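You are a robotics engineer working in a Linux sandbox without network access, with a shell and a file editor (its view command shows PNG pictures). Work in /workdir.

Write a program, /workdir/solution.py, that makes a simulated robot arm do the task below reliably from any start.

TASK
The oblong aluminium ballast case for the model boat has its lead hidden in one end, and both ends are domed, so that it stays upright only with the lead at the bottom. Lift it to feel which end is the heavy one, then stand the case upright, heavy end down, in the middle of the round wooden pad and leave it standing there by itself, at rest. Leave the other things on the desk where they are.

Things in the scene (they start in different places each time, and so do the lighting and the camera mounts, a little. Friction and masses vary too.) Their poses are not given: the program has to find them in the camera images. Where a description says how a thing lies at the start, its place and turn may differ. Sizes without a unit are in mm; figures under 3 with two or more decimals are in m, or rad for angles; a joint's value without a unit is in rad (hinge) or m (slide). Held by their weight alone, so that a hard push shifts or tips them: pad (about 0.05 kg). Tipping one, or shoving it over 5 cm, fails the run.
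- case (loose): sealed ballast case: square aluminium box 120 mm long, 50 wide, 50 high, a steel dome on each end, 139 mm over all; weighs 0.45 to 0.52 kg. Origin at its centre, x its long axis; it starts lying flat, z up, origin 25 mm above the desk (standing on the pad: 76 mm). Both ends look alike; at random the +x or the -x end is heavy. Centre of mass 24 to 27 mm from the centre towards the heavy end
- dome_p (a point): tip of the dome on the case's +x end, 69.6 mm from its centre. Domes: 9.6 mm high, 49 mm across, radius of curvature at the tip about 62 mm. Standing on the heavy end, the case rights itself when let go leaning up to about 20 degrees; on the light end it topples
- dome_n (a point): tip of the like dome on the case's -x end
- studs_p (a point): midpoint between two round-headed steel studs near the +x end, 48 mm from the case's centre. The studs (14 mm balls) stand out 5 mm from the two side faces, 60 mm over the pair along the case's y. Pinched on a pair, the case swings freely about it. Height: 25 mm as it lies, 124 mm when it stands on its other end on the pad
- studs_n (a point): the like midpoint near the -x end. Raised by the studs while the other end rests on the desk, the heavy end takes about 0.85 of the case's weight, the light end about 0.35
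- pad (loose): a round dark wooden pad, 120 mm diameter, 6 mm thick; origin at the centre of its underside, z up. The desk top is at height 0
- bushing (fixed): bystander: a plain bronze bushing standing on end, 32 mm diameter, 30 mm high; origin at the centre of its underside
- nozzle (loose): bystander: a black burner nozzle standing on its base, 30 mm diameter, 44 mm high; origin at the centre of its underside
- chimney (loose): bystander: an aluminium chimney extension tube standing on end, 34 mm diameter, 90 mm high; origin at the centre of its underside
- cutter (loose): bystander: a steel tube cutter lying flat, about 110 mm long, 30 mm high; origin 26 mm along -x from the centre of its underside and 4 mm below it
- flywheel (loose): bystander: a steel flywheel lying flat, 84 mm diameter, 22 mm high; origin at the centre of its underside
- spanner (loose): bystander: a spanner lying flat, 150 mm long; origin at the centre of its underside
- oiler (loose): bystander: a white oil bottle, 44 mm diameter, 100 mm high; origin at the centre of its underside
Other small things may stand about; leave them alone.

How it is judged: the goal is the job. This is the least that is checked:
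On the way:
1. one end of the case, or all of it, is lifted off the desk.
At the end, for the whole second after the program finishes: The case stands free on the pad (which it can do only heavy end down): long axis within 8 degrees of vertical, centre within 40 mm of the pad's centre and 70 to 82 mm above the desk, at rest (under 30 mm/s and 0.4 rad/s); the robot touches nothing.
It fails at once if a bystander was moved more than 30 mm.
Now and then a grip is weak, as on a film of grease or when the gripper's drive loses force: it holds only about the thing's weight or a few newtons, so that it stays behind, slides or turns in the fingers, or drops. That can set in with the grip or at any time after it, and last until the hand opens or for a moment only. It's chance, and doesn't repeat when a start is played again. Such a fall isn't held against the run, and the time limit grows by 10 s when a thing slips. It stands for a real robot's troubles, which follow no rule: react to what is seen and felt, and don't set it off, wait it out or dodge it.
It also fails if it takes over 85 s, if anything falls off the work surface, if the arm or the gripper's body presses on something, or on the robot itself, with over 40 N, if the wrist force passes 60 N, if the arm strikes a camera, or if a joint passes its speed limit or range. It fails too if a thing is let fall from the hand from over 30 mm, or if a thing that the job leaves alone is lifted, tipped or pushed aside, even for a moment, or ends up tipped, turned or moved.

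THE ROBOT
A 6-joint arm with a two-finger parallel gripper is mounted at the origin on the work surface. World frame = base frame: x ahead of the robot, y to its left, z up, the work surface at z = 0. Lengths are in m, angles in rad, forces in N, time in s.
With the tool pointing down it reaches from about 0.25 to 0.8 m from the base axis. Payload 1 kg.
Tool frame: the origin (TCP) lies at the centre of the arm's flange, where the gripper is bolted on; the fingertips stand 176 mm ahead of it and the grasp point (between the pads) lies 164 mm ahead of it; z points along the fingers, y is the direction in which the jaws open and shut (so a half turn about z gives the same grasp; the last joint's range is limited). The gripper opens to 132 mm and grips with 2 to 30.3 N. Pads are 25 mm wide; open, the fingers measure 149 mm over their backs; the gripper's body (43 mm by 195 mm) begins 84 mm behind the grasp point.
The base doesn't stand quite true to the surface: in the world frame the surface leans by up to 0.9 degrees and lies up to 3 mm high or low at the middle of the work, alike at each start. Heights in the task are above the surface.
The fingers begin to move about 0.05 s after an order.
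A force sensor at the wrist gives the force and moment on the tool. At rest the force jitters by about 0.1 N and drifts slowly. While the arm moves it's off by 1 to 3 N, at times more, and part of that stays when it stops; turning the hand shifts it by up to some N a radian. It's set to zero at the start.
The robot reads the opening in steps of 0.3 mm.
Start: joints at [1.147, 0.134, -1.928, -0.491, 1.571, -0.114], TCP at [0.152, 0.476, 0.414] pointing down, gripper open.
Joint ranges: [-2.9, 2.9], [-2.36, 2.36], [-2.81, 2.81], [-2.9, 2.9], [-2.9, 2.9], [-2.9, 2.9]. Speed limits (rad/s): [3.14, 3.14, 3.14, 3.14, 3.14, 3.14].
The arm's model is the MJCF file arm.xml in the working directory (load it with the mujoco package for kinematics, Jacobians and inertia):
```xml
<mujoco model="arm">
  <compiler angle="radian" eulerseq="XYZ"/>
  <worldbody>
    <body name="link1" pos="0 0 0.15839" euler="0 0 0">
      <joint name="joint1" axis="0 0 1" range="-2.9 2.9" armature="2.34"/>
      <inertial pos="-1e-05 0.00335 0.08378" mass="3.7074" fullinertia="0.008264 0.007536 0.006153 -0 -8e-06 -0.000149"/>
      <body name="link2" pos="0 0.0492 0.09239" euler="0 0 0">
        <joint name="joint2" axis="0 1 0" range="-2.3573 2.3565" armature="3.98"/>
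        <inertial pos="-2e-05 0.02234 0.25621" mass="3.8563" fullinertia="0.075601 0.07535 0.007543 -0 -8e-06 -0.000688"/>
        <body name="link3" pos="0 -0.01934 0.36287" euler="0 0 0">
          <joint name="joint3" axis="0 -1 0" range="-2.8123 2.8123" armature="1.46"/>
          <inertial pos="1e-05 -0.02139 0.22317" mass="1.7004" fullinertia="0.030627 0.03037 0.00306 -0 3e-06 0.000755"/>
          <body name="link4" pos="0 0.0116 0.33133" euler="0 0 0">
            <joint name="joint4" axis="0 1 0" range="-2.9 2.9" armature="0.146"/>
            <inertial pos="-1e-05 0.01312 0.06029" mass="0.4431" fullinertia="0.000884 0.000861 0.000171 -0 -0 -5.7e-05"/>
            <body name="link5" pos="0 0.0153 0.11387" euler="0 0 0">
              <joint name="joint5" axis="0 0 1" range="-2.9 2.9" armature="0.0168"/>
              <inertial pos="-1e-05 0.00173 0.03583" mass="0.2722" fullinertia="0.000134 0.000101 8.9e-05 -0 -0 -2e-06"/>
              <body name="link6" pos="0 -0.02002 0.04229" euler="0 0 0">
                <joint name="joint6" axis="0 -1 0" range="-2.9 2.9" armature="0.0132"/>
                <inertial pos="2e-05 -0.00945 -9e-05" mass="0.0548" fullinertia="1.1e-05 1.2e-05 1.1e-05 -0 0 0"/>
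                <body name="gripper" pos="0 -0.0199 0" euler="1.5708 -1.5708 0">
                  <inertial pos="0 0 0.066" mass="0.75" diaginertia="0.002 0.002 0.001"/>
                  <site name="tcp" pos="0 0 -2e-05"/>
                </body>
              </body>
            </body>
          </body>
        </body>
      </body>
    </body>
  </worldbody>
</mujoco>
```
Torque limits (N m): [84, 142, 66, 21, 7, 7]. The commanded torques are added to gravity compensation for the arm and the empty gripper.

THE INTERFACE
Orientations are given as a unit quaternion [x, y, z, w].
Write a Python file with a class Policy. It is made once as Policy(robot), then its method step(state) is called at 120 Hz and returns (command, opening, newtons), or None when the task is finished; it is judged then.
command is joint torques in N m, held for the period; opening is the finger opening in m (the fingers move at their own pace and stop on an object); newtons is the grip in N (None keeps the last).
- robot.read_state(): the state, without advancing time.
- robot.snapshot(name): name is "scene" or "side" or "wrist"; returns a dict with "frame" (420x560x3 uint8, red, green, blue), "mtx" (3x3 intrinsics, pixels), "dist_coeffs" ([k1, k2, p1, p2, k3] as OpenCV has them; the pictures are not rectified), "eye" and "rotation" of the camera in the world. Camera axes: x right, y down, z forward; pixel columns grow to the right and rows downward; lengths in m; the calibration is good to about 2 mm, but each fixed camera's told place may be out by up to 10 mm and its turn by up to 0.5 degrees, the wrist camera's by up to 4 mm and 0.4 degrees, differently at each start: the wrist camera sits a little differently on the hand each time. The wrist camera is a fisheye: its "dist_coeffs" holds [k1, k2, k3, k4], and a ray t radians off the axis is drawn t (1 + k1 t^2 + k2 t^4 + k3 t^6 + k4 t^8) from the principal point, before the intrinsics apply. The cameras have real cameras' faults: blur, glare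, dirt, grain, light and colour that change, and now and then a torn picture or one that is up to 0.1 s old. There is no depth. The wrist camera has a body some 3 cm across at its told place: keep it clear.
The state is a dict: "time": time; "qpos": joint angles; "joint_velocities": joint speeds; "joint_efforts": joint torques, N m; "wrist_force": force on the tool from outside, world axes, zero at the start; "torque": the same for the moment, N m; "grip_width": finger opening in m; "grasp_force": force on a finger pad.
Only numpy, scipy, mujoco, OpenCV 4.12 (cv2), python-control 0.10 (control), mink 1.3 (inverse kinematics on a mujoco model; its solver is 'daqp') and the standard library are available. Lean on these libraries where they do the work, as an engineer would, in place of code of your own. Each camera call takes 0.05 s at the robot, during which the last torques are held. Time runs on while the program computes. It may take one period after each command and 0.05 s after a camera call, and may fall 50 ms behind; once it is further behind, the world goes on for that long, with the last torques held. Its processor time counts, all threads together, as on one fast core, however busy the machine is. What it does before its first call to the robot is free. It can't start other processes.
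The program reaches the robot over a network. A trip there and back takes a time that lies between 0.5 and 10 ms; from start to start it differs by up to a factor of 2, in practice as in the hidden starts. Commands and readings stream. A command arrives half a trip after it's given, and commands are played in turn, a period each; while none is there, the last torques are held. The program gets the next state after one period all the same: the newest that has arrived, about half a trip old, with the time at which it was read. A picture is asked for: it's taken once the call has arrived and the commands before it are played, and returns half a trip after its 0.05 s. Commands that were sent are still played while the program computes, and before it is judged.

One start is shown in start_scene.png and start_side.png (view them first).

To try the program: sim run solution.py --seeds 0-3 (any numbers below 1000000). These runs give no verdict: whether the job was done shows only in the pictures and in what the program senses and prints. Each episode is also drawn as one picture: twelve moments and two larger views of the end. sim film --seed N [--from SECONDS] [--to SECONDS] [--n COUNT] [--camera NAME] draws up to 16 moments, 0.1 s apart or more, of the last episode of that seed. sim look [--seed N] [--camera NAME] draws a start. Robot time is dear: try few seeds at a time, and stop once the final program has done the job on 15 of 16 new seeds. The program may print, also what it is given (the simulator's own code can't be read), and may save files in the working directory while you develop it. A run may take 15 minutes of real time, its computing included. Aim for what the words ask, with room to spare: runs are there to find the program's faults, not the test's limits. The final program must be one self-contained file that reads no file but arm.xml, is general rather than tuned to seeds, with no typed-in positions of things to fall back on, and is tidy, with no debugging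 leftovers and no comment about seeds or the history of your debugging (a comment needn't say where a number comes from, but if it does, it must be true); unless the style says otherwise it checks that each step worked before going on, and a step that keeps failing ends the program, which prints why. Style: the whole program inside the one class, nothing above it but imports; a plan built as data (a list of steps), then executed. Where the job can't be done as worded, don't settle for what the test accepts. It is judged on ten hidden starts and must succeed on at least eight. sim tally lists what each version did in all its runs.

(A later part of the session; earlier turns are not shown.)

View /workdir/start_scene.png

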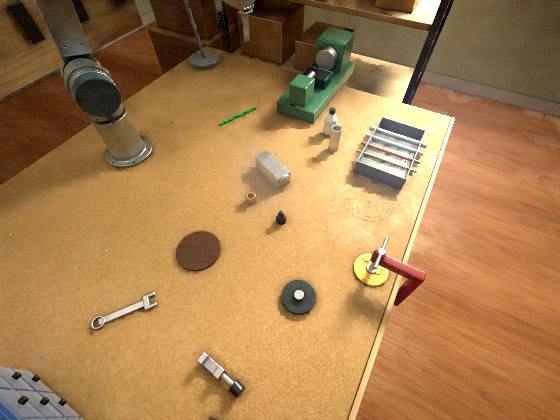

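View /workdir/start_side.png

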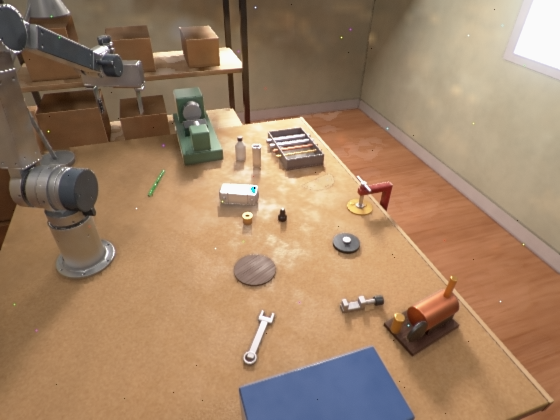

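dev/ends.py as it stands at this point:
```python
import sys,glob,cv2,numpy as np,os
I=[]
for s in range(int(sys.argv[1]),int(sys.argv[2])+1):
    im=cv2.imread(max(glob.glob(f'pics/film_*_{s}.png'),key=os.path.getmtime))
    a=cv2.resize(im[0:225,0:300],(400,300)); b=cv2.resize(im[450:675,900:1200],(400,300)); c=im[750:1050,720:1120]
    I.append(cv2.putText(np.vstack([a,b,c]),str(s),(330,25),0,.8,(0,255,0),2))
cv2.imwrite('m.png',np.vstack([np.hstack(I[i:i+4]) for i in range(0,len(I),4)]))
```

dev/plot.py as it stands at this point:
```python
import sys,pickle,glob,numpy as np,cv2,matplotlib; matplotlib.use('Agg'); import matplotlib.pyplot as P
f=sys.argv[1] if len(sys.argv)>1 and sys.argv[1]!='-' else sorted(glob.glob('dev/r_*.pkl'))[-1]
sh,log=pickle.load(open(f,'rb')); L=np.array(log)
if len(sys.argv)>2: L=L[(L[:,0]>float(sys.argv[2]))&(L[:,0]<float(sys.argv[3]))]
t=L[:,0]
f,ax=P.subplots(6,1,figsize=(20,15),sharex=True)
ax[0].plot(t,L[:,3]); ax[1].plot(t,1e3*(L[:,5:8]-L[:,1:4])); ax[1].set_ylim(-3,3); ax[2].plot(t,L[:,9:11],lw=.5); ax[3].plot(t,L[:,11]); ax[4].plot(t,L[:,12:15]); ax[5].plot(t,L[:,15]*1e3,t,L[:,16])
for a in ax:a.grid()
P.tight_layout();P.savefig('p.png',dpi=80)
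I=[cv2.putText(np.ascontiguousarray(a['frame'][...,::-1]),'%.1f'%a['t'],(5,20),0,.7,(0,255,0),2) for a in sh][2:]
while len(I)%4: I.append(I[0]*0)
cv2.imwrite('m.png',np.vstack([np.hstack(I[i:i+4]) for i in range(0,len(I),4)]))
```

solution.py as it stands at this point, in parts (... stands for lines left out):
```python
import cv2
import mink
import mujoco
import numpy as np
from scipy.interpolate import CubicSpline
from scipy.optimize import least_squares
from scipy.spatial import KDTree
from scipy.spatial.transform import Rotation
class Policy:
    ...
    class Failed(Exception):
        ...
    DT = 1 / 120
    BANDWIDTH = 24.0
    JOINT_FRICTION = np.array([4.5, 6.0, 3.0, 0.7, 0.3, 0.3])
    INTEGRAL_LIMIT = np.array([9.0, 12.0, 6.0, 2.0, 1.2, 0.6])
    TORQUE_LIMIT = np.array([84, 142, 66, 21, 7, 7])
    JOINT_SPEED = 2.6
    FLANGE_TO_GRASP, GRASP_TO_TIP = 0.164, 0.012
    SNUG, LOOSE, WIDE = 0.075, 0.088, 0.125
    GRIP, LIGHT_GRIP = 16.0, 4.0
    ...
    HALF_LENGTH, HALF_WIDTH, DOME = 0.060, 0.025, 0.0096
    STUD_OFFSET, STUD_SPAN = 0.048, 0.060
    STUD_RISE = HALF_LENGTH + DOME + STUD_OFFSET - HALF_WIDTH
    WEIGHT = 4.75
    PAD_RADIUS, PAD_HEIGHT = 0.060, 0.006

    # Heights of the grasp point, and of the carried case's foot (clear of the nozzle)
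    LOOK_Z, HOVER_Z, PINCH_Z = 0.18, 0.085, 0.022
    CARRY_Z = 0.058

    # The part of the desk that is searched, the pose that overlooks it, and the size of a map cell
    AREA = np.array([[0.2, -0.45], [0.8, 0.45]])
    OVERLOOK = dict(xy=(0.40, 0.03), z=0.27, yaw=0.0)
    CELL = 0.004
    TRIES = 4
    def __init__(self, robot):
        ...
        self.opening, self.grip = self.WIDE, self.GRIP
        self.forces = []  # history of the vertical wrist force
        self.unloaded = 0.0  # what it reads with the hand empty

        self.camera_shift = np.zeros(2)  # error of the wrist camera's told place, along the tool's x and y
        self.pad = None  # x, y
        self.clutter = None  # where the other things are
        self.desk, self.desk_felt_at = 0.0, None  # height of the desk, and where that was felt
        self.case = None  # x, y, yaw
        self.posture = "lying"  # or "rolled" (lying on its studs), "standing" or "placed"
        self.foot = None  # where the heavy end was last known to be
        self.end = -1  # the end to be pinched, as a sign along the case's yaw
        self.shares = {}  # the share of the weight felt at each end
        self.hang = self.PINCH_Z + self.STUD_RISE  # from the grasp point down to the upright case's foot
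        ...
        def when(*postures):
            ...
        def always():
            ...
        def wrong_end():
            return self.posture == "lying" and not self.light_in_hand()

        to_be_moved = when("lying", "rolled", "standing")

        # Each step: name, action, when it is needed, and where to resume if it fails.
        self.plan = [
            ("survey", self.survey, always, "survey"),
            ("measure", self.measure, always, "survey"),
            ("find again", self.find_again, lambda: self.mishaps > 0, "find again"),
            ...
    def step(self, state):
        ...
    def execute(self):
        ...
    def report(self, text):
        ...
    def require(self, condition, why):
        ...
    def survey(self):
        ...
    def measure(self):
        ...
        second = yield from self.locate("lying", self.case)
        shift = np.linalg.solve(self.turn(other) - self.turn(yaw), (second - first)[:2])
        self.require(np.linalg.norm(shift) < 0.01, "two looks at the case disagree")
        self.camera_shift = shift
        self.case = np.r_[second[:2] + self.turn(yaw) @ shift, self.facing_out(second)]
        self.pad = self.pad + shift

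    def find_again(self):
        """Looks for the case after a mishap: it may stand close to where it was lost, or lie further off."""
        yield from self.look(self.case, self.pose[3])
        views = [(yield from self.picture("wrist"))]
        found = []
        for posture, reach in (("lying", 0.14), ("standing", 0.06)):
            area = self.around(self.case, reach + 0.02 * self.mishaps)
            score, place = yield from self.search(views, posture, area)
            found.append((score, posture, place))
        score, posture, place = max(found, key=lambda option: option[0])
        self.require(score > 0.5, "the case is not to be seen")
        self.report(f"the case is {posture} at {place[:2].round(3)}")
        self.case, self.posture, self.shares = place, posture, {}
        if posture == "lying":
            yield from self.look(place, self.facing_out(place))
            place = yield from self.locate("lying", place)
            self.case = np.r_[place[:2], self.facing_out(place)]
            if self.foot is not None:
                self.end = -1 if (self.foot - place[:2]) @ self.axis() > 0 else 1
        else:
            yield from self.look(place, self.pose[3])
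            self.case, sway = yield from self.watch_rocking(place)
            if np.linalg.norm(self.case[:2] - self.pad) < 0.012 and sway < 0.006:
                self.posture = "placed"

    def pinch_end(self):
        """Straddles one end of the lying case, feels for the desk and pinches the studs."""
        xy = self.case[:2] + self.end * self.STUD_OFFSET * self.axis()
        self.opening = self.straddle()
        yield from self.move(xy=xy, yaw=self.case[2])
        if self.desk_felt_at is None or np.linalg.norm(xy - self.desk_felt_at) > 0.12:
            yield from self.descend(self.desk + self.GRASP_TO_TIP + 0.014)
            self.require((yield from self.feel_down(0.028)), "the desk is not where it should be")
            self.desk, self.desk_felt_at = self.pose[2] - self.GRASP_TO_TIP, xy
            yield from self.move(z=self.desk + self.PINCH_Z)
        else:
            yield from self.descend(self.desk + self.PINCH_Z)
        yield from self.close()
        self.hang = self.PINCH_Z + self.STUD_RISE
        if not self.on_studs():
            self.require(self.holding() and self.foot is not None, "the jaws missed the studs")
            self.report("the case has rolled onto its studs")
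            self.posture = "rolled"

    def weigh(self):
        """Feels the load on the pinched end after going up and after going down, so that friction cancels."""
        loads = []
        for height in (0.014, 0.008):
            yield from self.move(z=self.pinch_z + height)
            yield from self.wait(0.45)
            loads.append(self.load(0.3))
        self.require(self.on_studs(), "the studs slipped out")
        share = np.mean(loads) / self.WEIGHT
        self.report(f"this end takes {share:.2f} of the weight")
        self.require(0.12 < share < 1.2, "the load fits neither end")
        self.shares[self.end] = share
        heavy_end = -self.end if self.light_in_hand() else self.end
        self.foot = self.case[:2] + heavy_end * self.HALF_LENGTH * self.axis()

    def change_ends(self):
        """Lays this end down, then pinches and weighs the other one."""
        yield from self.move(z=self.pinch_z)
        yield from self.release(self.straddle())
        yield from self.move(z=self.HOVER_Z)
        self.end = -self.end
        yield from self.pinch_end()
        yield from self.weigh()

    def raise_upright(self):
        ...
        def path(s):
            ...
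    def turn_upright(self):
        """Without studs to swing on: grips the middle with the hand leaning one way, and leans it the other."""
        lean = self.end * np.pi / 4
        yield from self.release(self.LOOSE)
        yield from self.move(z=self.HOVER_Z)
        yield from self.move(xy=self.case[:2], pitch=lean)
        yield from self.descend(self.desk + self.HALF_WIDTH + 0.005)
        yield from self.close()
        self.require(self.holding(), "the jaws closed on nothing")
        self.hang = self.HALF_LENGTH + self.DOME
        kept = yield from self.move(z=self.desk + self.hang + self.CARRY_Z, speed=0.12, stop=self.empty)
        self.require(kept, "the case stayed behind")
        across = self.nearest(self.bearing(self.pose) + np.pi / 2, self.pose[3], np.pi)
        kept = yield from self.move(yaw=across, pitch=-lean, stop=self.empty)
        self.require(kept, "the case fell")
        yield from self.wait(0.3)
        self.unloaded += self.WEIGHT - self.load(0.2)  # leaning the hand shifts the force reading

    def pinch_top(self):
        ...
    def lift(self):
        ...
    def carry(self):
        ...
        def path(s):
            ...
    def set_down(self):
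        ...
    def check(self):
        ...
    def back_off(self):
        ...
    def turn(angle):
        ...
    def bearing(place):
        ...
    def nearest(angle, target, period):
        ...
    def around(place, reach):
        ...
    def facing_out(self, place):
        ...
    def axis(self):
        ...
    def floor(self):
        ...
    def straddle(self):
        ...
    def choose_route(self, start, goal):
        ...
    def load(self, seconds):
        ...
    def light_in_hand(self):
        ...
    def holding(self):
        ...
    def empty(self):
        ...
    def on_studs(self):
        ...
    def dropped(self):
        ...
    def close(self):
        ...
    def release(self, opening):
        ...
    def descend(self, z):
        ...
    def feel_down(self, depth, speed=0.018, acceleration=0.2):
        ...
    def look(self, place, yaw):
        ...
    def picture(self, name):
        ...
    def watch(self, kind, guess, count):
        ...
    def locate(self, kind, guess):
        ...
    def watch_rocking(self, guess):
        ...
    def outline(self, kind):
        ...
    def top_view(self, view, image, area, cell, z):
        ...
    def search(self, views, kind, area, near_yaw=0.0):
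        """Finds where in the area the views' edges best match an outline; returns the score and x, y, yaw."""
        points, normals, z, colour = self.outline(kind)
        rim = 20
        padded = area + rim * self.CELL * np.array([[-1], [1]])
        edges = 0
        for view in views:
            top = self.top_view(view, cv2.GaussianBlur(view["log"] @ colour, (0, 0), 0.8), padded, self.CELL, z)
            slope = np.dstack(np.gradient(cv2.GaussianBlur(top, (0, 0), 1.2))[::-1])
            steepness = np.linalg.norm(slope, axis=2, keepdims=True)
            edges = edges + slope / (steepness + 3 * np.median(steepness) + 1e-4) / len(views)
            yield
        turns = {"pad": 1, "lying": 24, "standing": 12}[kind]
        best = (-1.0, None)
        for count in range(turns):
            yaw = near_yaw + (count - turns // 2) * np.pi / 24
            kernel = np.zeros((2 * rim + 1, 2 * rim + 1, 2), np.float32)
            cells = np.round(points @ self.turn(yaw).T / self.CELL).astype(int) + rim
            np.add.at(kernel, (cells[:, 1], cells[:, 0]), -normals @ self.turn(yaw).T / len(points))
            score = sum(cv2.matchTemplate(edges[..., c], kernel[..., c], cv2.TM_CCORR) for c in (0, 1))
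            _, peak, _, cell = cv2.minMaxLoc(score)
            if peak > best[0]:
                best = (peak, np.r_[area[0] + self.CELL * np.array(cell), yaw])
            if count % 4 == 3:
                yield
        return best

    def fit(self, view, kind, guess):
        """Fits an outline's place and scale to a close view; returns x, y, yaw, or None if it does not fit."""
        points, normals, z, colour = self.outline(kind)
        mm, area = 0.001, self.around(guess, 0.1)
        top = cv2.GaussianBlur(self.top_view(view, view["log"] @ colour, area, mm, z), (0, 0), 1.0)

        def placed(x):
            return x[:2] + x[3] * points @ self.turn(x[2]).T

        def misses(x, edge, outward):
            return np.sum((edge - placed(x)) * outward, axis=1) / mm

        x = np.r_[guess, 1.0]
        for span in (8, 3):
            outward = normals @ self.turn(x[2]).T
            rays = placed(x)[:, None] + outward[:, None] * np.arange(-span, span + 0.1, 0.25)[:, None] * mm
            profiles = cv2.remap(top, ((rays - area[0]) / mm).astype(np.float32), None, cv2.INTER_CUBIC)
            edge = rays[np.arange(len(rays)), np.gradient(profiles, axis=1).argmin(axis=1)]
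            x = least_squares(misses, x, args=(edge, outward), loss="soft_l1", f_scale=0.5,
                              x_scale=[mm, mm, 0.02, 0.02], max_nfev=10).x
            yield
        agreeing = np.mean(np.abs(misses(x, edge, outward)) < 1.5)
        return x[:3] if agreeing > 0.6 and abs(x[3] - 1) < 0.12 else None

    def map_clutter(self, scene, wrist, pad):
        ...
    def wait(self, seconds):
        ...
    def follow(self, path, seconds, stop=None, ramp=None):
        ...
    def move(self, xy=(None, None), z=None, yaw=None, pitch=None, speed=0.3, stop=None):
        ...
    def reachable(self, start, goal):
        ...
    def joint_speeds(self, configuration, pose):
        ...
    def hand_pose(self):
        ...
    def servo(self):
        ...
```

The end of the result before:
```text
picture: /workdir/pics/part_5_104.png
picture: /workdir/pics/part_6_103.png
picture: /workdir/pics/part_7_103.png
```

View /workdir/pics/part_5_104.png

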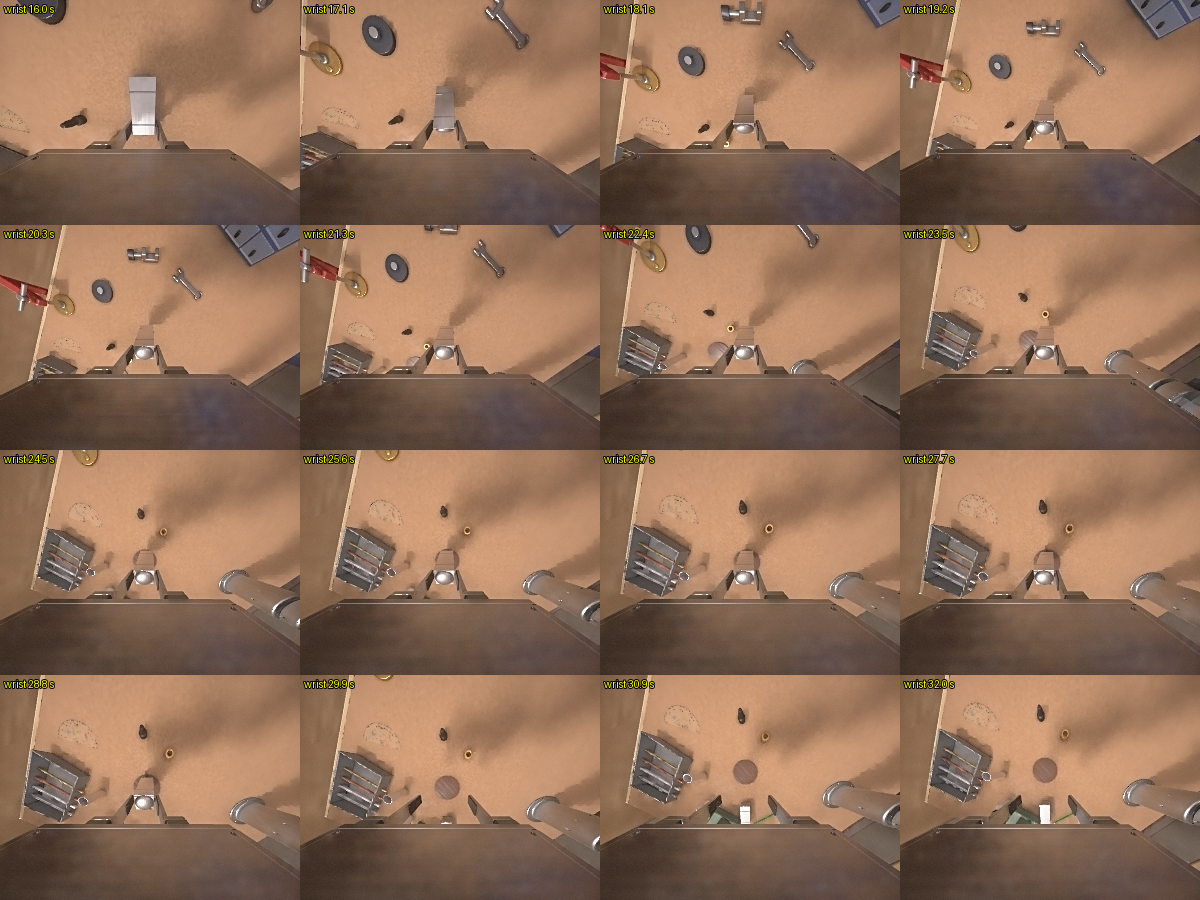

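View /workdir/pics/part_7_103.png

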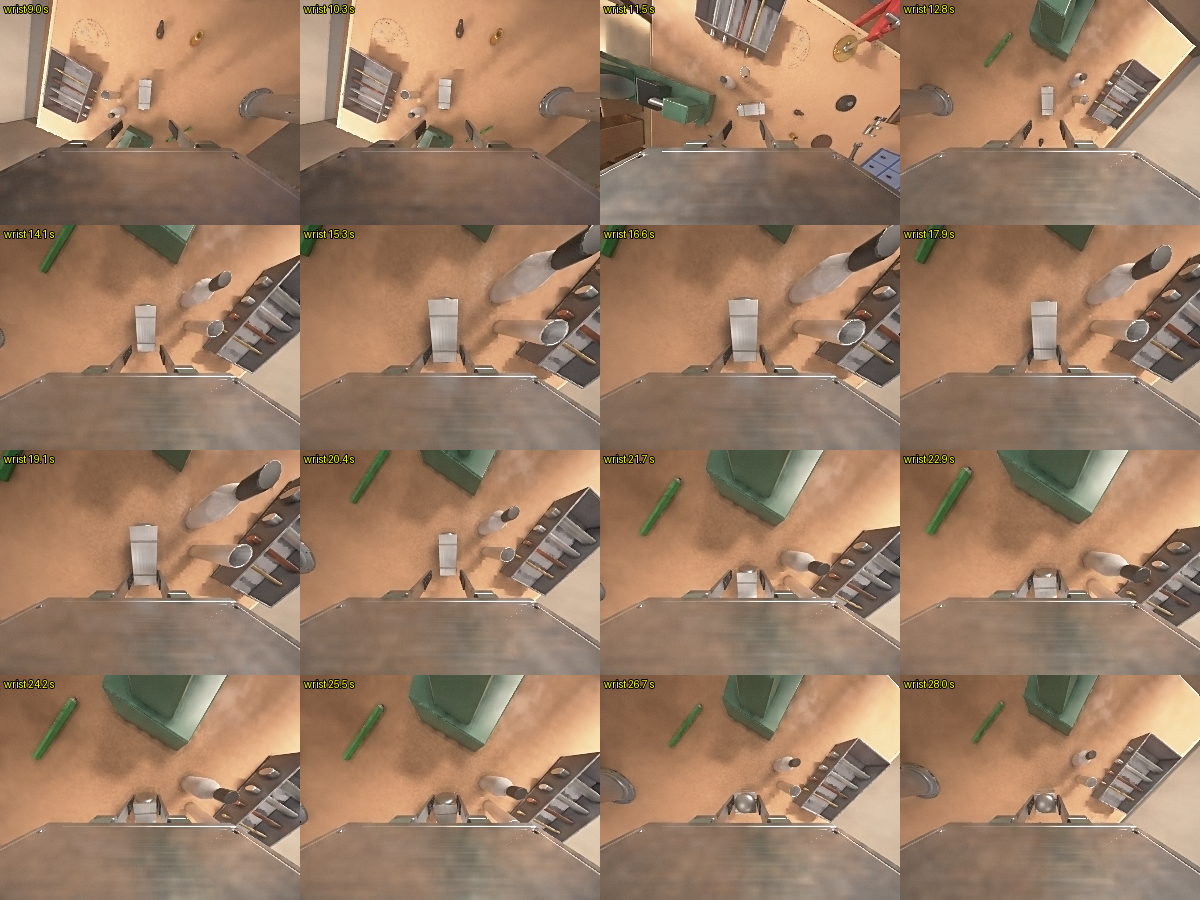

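```bash
cd /workdir && sim film --seed 104 --from 28.2 --to 30.4 --n 16 --camera side; cat solution.py dev/hook.py > dev/t.py; sim run dev/t.py --seeds 103-104
```

View /workdir/pics/part_8_104.png

```text
picture: /workdir/pics/part_8_104.png
seed 103: ran (45.5 s)
  peaks (forces smoothed over 0.04 s; joint_speed as a share of its limit): {'wrist_N': 7.37, 'joint_speed': 0.69}
  printed:
     18.8 s: this end takes 0.84 of the weight
     24.8 s: this end takes 0.39 of the weight
     44.2 s: the top is 4.2 mm off the pad's middle and sways by 2.5 mm
     44.2 s: done
    saved dev/r_1799216497_2682.pkl
seed 104: ran (41.07 s)
  peaks (forces smoothed over 0.04 s; joint_speed as a share of its limit): {'wrist_N': 5.78, 'joint_speed': 0.77}
  printed:
     15.7 s: this end takes 0.77 of the weight
     21.7 s: this end takes 0.33 of the weight
     39.8 s: the top is 4.1 mm off the pad's middle and sways by 1.0 mm
     39.8 s: done
    saved dev/r_1799216476_2683.pkl
seed 103 drawn, picture: /workdir/pics/film_37_103.png
seed 104 drawn, picture: /workdir/pics/film_37_104.png
2 run
```

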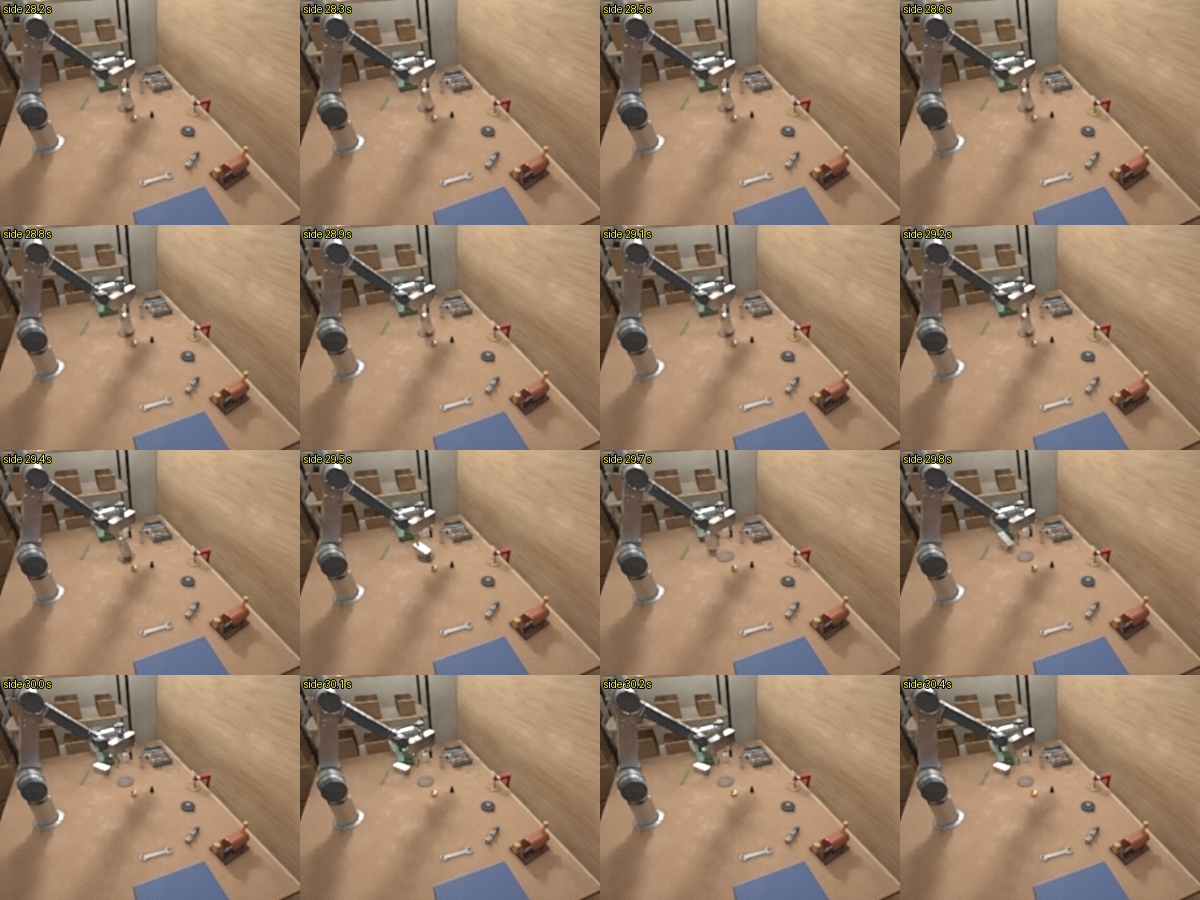

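```bash
cd /workdir && python - <<'EOF'
s=open('solution.py').read()
def rep(a,b):
    global s
    assert s.count(a)==1,(a,s.count(a)); s=s.replace(a,b)
rep("0.18, 0.085, 0.022","0.18, 0.085, 0.024")
rep("self.desk, self.desk_felt_at = 0.0, None  # height of the desk, and where that was felt","self.desk = 0.0  # height of the desk")
rep('''            ("find again", self.find_again''','''            ("feel the height", self.feel_height, always, "survey"),
            ("find again", self.find_again''')
rep('''    def find_again(self):''','''    def feel_height(self):
        """Touches the top of the case with the fingertips to learn how high the desk lies."""
        on_top = 2 * self.HALF_WIDTH + self.GRASP_TO_TIP
        self.opening = 0.02
        yield from self.move(xy=self.case[:2] + self.end * 0.03 * self.axis())
        yield from self.descend(on_top + 0.013)
        self.require((yield from self.feel_down(0.026)), "the case is not where it was seen")
        self.desk = self.pose[2] - on_top
        yield from self.move(z=self.HOVER_Z)

    def find_again(self):''')
i=s.index("        if self.desk_felt_at is None"); j=s.index("        yield from self.close()",i)
s=s[:i]+"        yield from self.descend(self.desk + self.PINCH_Z)\n"+s[j:]
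rep("Straddles one end of the lying case, feels for the desk and pinches the studs.","Straddles one end of the lying case and pinches the studs.")
rep('''so that friction cancels."""
        loads = []
        for height in (0.014, 0.008):
            yield from self.move(z=self.pinch_z + height)
''','''so that friction cancels.

        Both heights exceed what the studs can slide on the pads, so a slip cannot rest the end on the desk unnoticed.
        """
        loads = []
        for height in (0.026, 0.020):
            yield from self.move(z=self.pinch_z + height, speed=0.06)
''')
rep('''        self.require(0.12 < share < 1.2, "the load fits neither end")
''','''        self.require(0.12 < share < 1.2, "the load fits neither end")
        self.require(np.ptp(loads) < 0.35 * self.WEIGHT, "the two readings disagree")
''')
rep('''        yield from self.move(z=self.pinch_z)
''','''        yield from self.move(z=self.pinch_z, speed=0.03, stop=lambda: self.load(0.04) < -1)
''')
open('solution.py','w').write(s)
EOF
sim run solution.py --seeds 200-207; python dev/ends.py 200 207
```

View /workdir/m.png

```text
seed 200: ran (45.16 s)
  peaks (forces smoothed over 0.04 s; joint_speed as a share of its limit): {'wrist_N': 5.2, 'joint_speed': 0.71}
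  printed:
     17.6 s: this end takes 0.86 of the weight
     24.7 s: this end takes 0.35 of the weight
     42.6 s: the top is 5.9 mm off the pad's middle and sways by 3.1 mm
     43.9 s: the top is 6.2 mm off the pad's middle and sways by 2.2 mm
     43.9 s: done
seed 201: ran (44.91 s)
  peaks (forces smoothed over 0.04 s; joint_speed as a share of its limit): {'wrist_N': 4.92, 'joint_speed': 0.68}
  printed:
     17.9 s: this end takes 0.85 of the weight
     24.9 s: this end takes 0.34 of the weight
     42.3 s: the top is 5.3 mm off the pad's middle and sways by 3.0 mm
     43.6 s: the top is 5.7 mm off the pad's middle and sways by 2.1 mm
     43.6 s: done
seed 202: ran (37.93 s)
  peaks (forces smoothed over 0.04 s; joint_speed as a share of its limit): {'wrist_N': 7.37, 'joint_speed': 0.84}
  printed:
     17.9 s: this end takes 0.33 of the weight
     36.6 s: the top is 4.5 mm off the pad's middle and sways by 1.2 mm
     36.6 s: done
seed 203: ran (36.7 s)
  peaks (forces smoothed over 0.04 s; joint_speed as a share of its limit): {'wrist_N': 5.25, 'joint_speed': 0.69}
  printed:
     17.7 s: this end takes 0.30 of the weight
     35.4 s: the top is 6.1 mm off the pad's middle and sways by 2.9 mm
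     35.4 s: done
seed 204: ran (40.92 s)
  peaks (forces smoothed over 0.04 s; joint_speed as a share of its limit): {'wrist_N': 5.33, 'joint_speed': 0.69}
  printed:
      4.0 s: step 'survey' failed: the 'pad' outline does not fit the pictures
     20.6 s: this end takes 0.36 of the weight
     38.3 s: the top is 4.6 mm off the pad's middle and sways by 3.1 mm
     39.6 s: the top is 4.9 mm off the pad's middle and sways by 2.5 mm
     39.6 s: done
seed 205: ran (55.98 s)
  peaks (forces smoothed over 0.04 s; joint_speed as a share of its limit): {'wrist_N': 6.09, 'joint_speed': 0.68}
  printed:
     18.7 s: step 'weigh' failed: the studs slipped out
     22.0 s: the case is lying at [ 0.6   -0.272]
     28.7 s: this end takes 0.84 of the weight
     35.7 s: this end takes 0.33 of the weight
     54.7 s: the top is 5.0 mm off the pad's middle and sways by 2.8 mm
     54.7 s: done
seed 206: ran (44.61 s)
  peaks (forces smoothed over 0.04 s; joint_speed as a share of its limit): {'wrist_N': 5.33, 'joint_speed': 0.7}
  printed:
     18.4 s: this end takes 0.85 of the weight
     25.4 s: this end takes 0.36 of the weight
     43.3 s: the top is 4.7 mm off the pad's middle and sways by 2.4 mm
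     43.3 s: done
seed 207: ran (43.51 s)
  peaks (forces smoothed over 0.04 s; joint_speed as a share of its limit): {'wrist_N': 5.47, 'joint_speed': 0.69}
  printed:
     17.3 s: this end takes 0.84 of the weight
     24.3 s: this end takes 0.30 of the weight
     40.8 s: the top is 5.7 mm off the pad's middle and sways by 4.5 mm
     42.2 s: the top is 6.3 mm off the pad's middle and sways by 2.9 mm
     42.2 s: done
seed 200 drawn, picture: /workdir/pics/film_45_200.png
seed 201 drawn, picture: /workdir/pics/film_45_201.png
seed 202 drawn, picture: /workdir/pics/film_45_202.png
seed 203 drawn, picture: /workdir/pics/film_45_203.png
seed 204 drawn, picture: /workdir/pics/film_45_204.png
seed 205 drawn, picture: /workdir/pics/film_45_205.png
seed 206 drawn, picture: /workdir/pics/film_45_206.png
seed 207 drawn, picture: /workdir/pics/film_45_207.png
8 run
```

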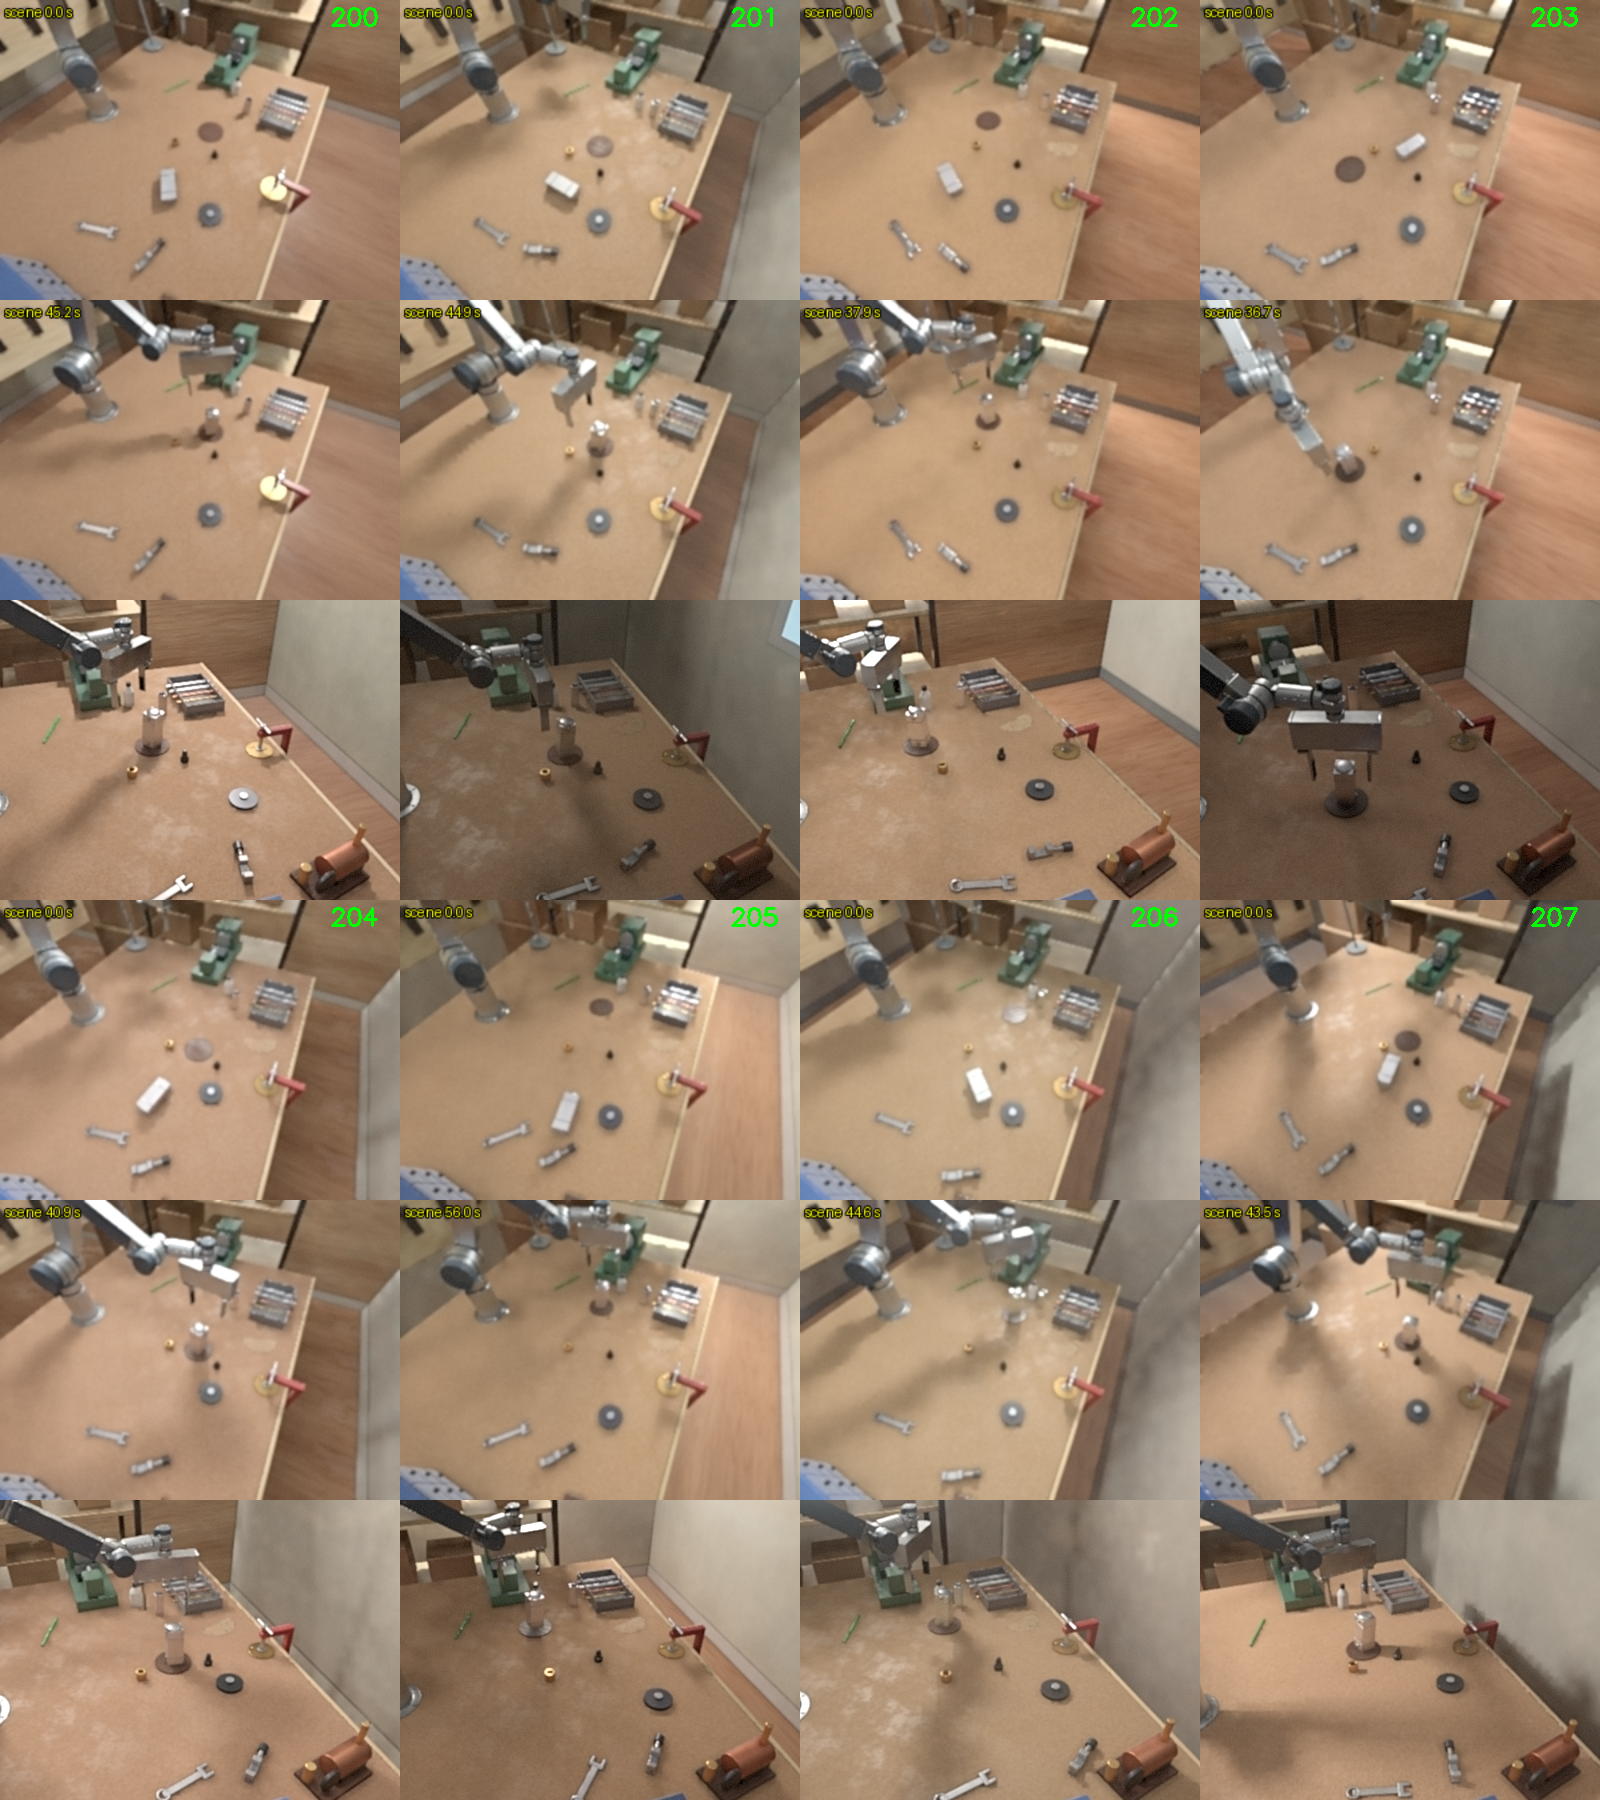

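```bash
cd /workdir && (cat solution.py dev/hook.py; printf '\n_B3=Policy\nclass Policy(_B3):\n    def __init__(s,r):\n        super().__init__(r); s.plan=s.plan[:1]\n') > dev/ts.py; sim run dev/ts.py --seeds 204
cat > dev/pf.py <<'EOF'
import sys; sys.path.insert(0,'.')
import numpy as np,pickle,glob,cv2
src=open('solution.py').read().replace("        return x[:3] if agreeing","        self.dbg=(x,agreeing,np.mean(np.abs(misses(x, edge, outward)) < 2.5),top)\n        return x[:3] if agreeing")
exec(src)
class R:
    def read_state(s): return dict(qpos=np.array([1.147,0.134,-1.928,-0.491,1.571,-0.114]),time=0)
def run(g):
    try:
        while 1: next(g)
    except StopIteration as e: return e.value
p=Policy(R()); T=[]
for f in sorted(glob.glob('dev/r_*.pkl'))[1:]:
    sh=pickle.load(open(f,'rb'))[0]
    for v in sh: v['log']=np.log(v['frame'].astype(np.float32)+8)
    cs,_=run(p.search(sh[:3],'lying',p.AREA)); s,g=run(p.search(sh[:3],'pad',p.AREA)); o=[]
    for v in sh[3:6]:
        s2,g2=run(p.search([v],'pad',p.around(g,.04))); run(p.fit(v,'pad',g2)); o.append((round(s2,2),(p.dbg[0][:2]*1e3).round(1).tolist(),round(float(p.dbg[1]),2)))
    print(round(cs,2),round(s,2),o)
cv2.imwrite('m.png',np.hstack([v['frame'][...,::-1] for v in sh[3:6]]))
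EOF
python dev/pf.py
```

View /workdir/m.png

```text
seed 204: ran (8.64 s)
  peaks (forces smoothed over 0.04 s; joint_speed as a share of its limit): {'wrist_N': 1.18, 'joint_speed': 0.5}
  printed:
      4.0 s: step 'survey' failed: the 'pad' outline does not fit the pictures
      7.3 s: done
    saved dev/r_1799216746_20400.pkl
seed 204 drawn, picture: /workdir/pics/film_46_204.png
1 run
0.74 0.9 [(0.9, [601.0, -50.7], 1.0), (0.9, [601.0, -50.6], 0.94), (0.9, [600.8, -50.7], 0.94)]
0.82 0.85 [(0.85, [568.4, -196.1], 0.89), (0.85, [568.4, -196.1], 0.89), (0.85, [568.4, -196.0], 0.92)]
0.75 0.81 [(0.86, [477.7, 133.2], 0.94), (0.85, [477.8, 133.3], 0.95), (0.86, [477.8, 133.2], 0.98)]
0.8 0.75 [(0.86, [559.7, 281.9], 0.92), (0.86, [559.8, 281.7], 0.95), (0.85, [559.8, 281.9], 0.95)]
0.73 0.77 [(0.77, [544.5, 187.7], 0.69), (0.77, [544.2, 188.0], 0.8), (0.78, [544.7, 187.8], 0.72)]
0.76 0.8 [(0.83, [675.9, -117.7], 0.94), (0.84, [676.1, -118.0], 0.95), (0.83, [675.9, -117.9], 0.86)]
0.7 0.73 [(0.91, [627.4, -160.5], 0.84), (0.91, [627.4, -160.3], 0.84), (0.91, [627.5, -160.4], 0.86)]
0.74 0.78 [(0.87, [554.9, 151.6], 0.95), (0.87, [554.8, 151.6], 0.95), (0.87, [554.8, 151.6], 0.95)]
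0.7 0.73 [(0.91, [627.7, -160.4], 0.83), (0.91, [627.5, -160.6], 0.86), (0.91, [627.3, -161.0], 0.81)]
0.76 0.79 [(0.9, [480.8, -243.6], 0.75), (0.91, [480.8, -243.7], 0.7), (0.91, [480.8, -243.7], 0.67)]
0.81 0.87 [(0.9, [536.9, 94.4], 0.98), (0.9, [537.0, 94.5], 0.98), (0.9, [536.9, 94.4], 1.0)]
0.65 0.62 [(0.75, [395.3, 310.6], 0.7), (0.75, [395.6, 310.5], 0.8), (0.75, [395.8, 310.4], 0.7)]
0.7 0.86 [(0.84, [621.0, -134.1], 0.92), (0.84, [621.0, -134.2], 0.94), (0.86, [621.2, -134.1], 0.91)]
0.84 0.84 [(0.83, [562.7, -37.8], 0.89), (0.84, [562.6, -37.8], 0.88), (0.83, [562.7, -37.8], 0.88)]
0.72 0.77 [(0.91, [538.5, -209.2], 0.75), (0.9, [538.3, -209.5], 0.75), (0.9, [538.4, -209.4], 0.8)]
0.68 0.7 [(0.85, [482.9, 189.9], 0.91), (0.84, [482.8, 189.7], 0.88), (0.85, [482.9, 189.7], 0.89)]
0.61 0.74 [(0.92, [463.3, -224.9], 1.0), (0.92, [463.4, -224.9], 0.98), (0.91, [463.3, -224.9], 0.98)]
0.77 0.78 [(0.79, [583.0, 36.1], 0.59), (0.79, [583.3, 36.6], 0.66), (0.79, [583.6, 36.5], 0.56)]
```

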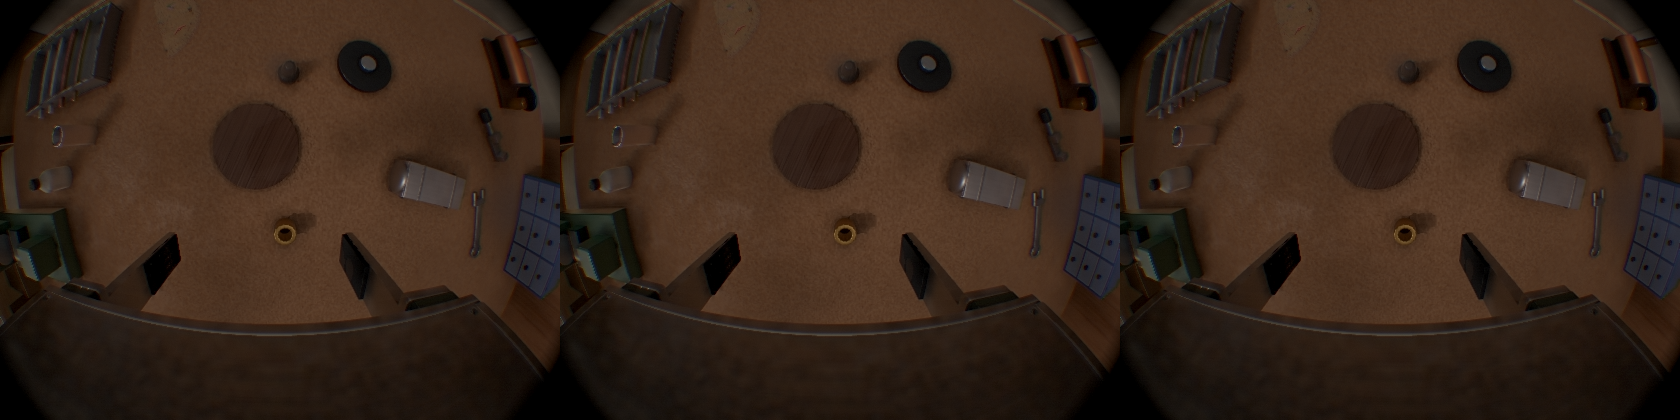

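```bash
cd /workdir && cat > dev/mg.py <<'EOF'
import sys; sys.path.insert(0,'.')
import numpy as np,pickle,glob,cv2
src=open('solution.py').read().replace("            _, peak, _, cell = cv2","            self.S=np.maximum(self.S,score)\n            _, peak, _, cell = cv2")
exec(src)
class R:
    def read_state(s): return dict(qpos=np.array([1.147,0.134,-1.928,-0.491,1.571,-0.114]),time=0)
def run(g):
    try:
        while 1: next(g)
    except StopIteration as e: return e.value
p=Policy(R())
for f in sorted(glob.glob('dev/r_*.pkl'))[1:]:
    sh=pickle.load(open(f,'rb'))[0]; o=[]
    for v in sh: v['log']=np.log(v['frame'].astype(np.float32)+8)
    for k in ('lying','pad'):
        p.S=-1; s,g=run(p.search(sh[:3],k,p.AREA)); S=p.S.copy(); cv2.circle(S,cv2.minMaxLoc(S)[3],15,-1,-1); _,s2,_,c=cv2.minMaxLoc(S)
        o+= [round(s,2),g[:2].round(2),round(s2,2),(p.AREA[0]+.004*np.array(c)).round(2),'|']
    print(*o)
EOF
python dev/mg.py
```

```text
0.74 [0.48 0.06] 0.57 [0.6  0.41] | 0.9 [ 0.6  -0.06] 0.64 [ 0.78 -0.2 ] |
0.82 [0.44 0.1 ] 0.51 [0.55 0.4 ] | 0.85 [ 0.57 -0.2 ] 0.56 [ 0.8  -0.19] |
0.75 [ 0.59 -0.22] 0.5 [0.78 0.31] | 0.81 [0.48 0.14] 0.58 [ 0.77 -0.19] |
0.8 [ 0.55 -0.07] 0.53 [0.77 0.31] | 0.75 [0.56 0.28] 0.51 [ 0.72 -0.21] |
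0.73 [ 0.5  -0.11] 0.47 [0.59 0.44] | 0.77 [0.54 0.19] 0.54 [ 0.79 -0.2 ] |
0.76 [0.44 0.31] 0.48 [0.57 0.45] | 0.8 [ 0.68 -0.12] 0.49 [0.76 0.33] |
0.7 [0.44 0.23] 0.56 [0.78 0.31] | 0.73 [ 0.63 -0.16] 0.47 [0.77 0.32] |
0.74 [ 0.45 -0.19] 0.47 [0.6  0.44] | 0.78 [0.56 0.15] 0.59 [ 0.72 -0.27] |
0.7 [0.44 0.23] 0.55 [0.78 0.31] | 0.73 [ 0.63 -0.16] 0.46 [0.77 0.32] |
0.76 [0.54 0.21] 0.48 [0.77 0.31] | 0.79 [ 0.48 -0.24] 0.52 [0.76 0.33] |
0.81 [ 0.58 -0.15] 0.49 [0.57 0.44] | 0.87 [0.54 0.1 ] 0.62 [ 0.77 -0.2 ] |
0.65 [ 0.47 -0.28] 0.52 [0.77 0.3 ] | 0.62 [0.4  0.31] 0.37 [0.76 0.32] |
0.7 [0.59 0.26] 0.51 [0.78 0.41] | 0.86 [ 0.62 -0.13] 0.54 [ 0.78 -0.22] |
0.84 [0.49 0.11] 0.57 [0.78 0.31] | 0.84 [ 0.56 -0.04] 0.58 [0.77 0.31] |
0.72 [0.63 0.13] 0.47 [0.77 0.31] | 0.77 [ 0.54 -0.21] 0.47 [ 0.8  -0.16] |
0.68 [ 0.48 -0.11] 0.44 [0.76 0.31] | 0.7 [0.48 0.19] 0.49 [0.77 0.32] |
0.61 [0.5  0.25] 0.47 [0.77 0.44] | 0.74 [ 0.46 -0.23] 0.42 [0.5  0.23] |
0.77 [ 0.54 -0.23] 0.48 [0.78 0.3 ] | 0.78 [0.59 0.03] 0.6 [ 0.72 -0.13] |
```

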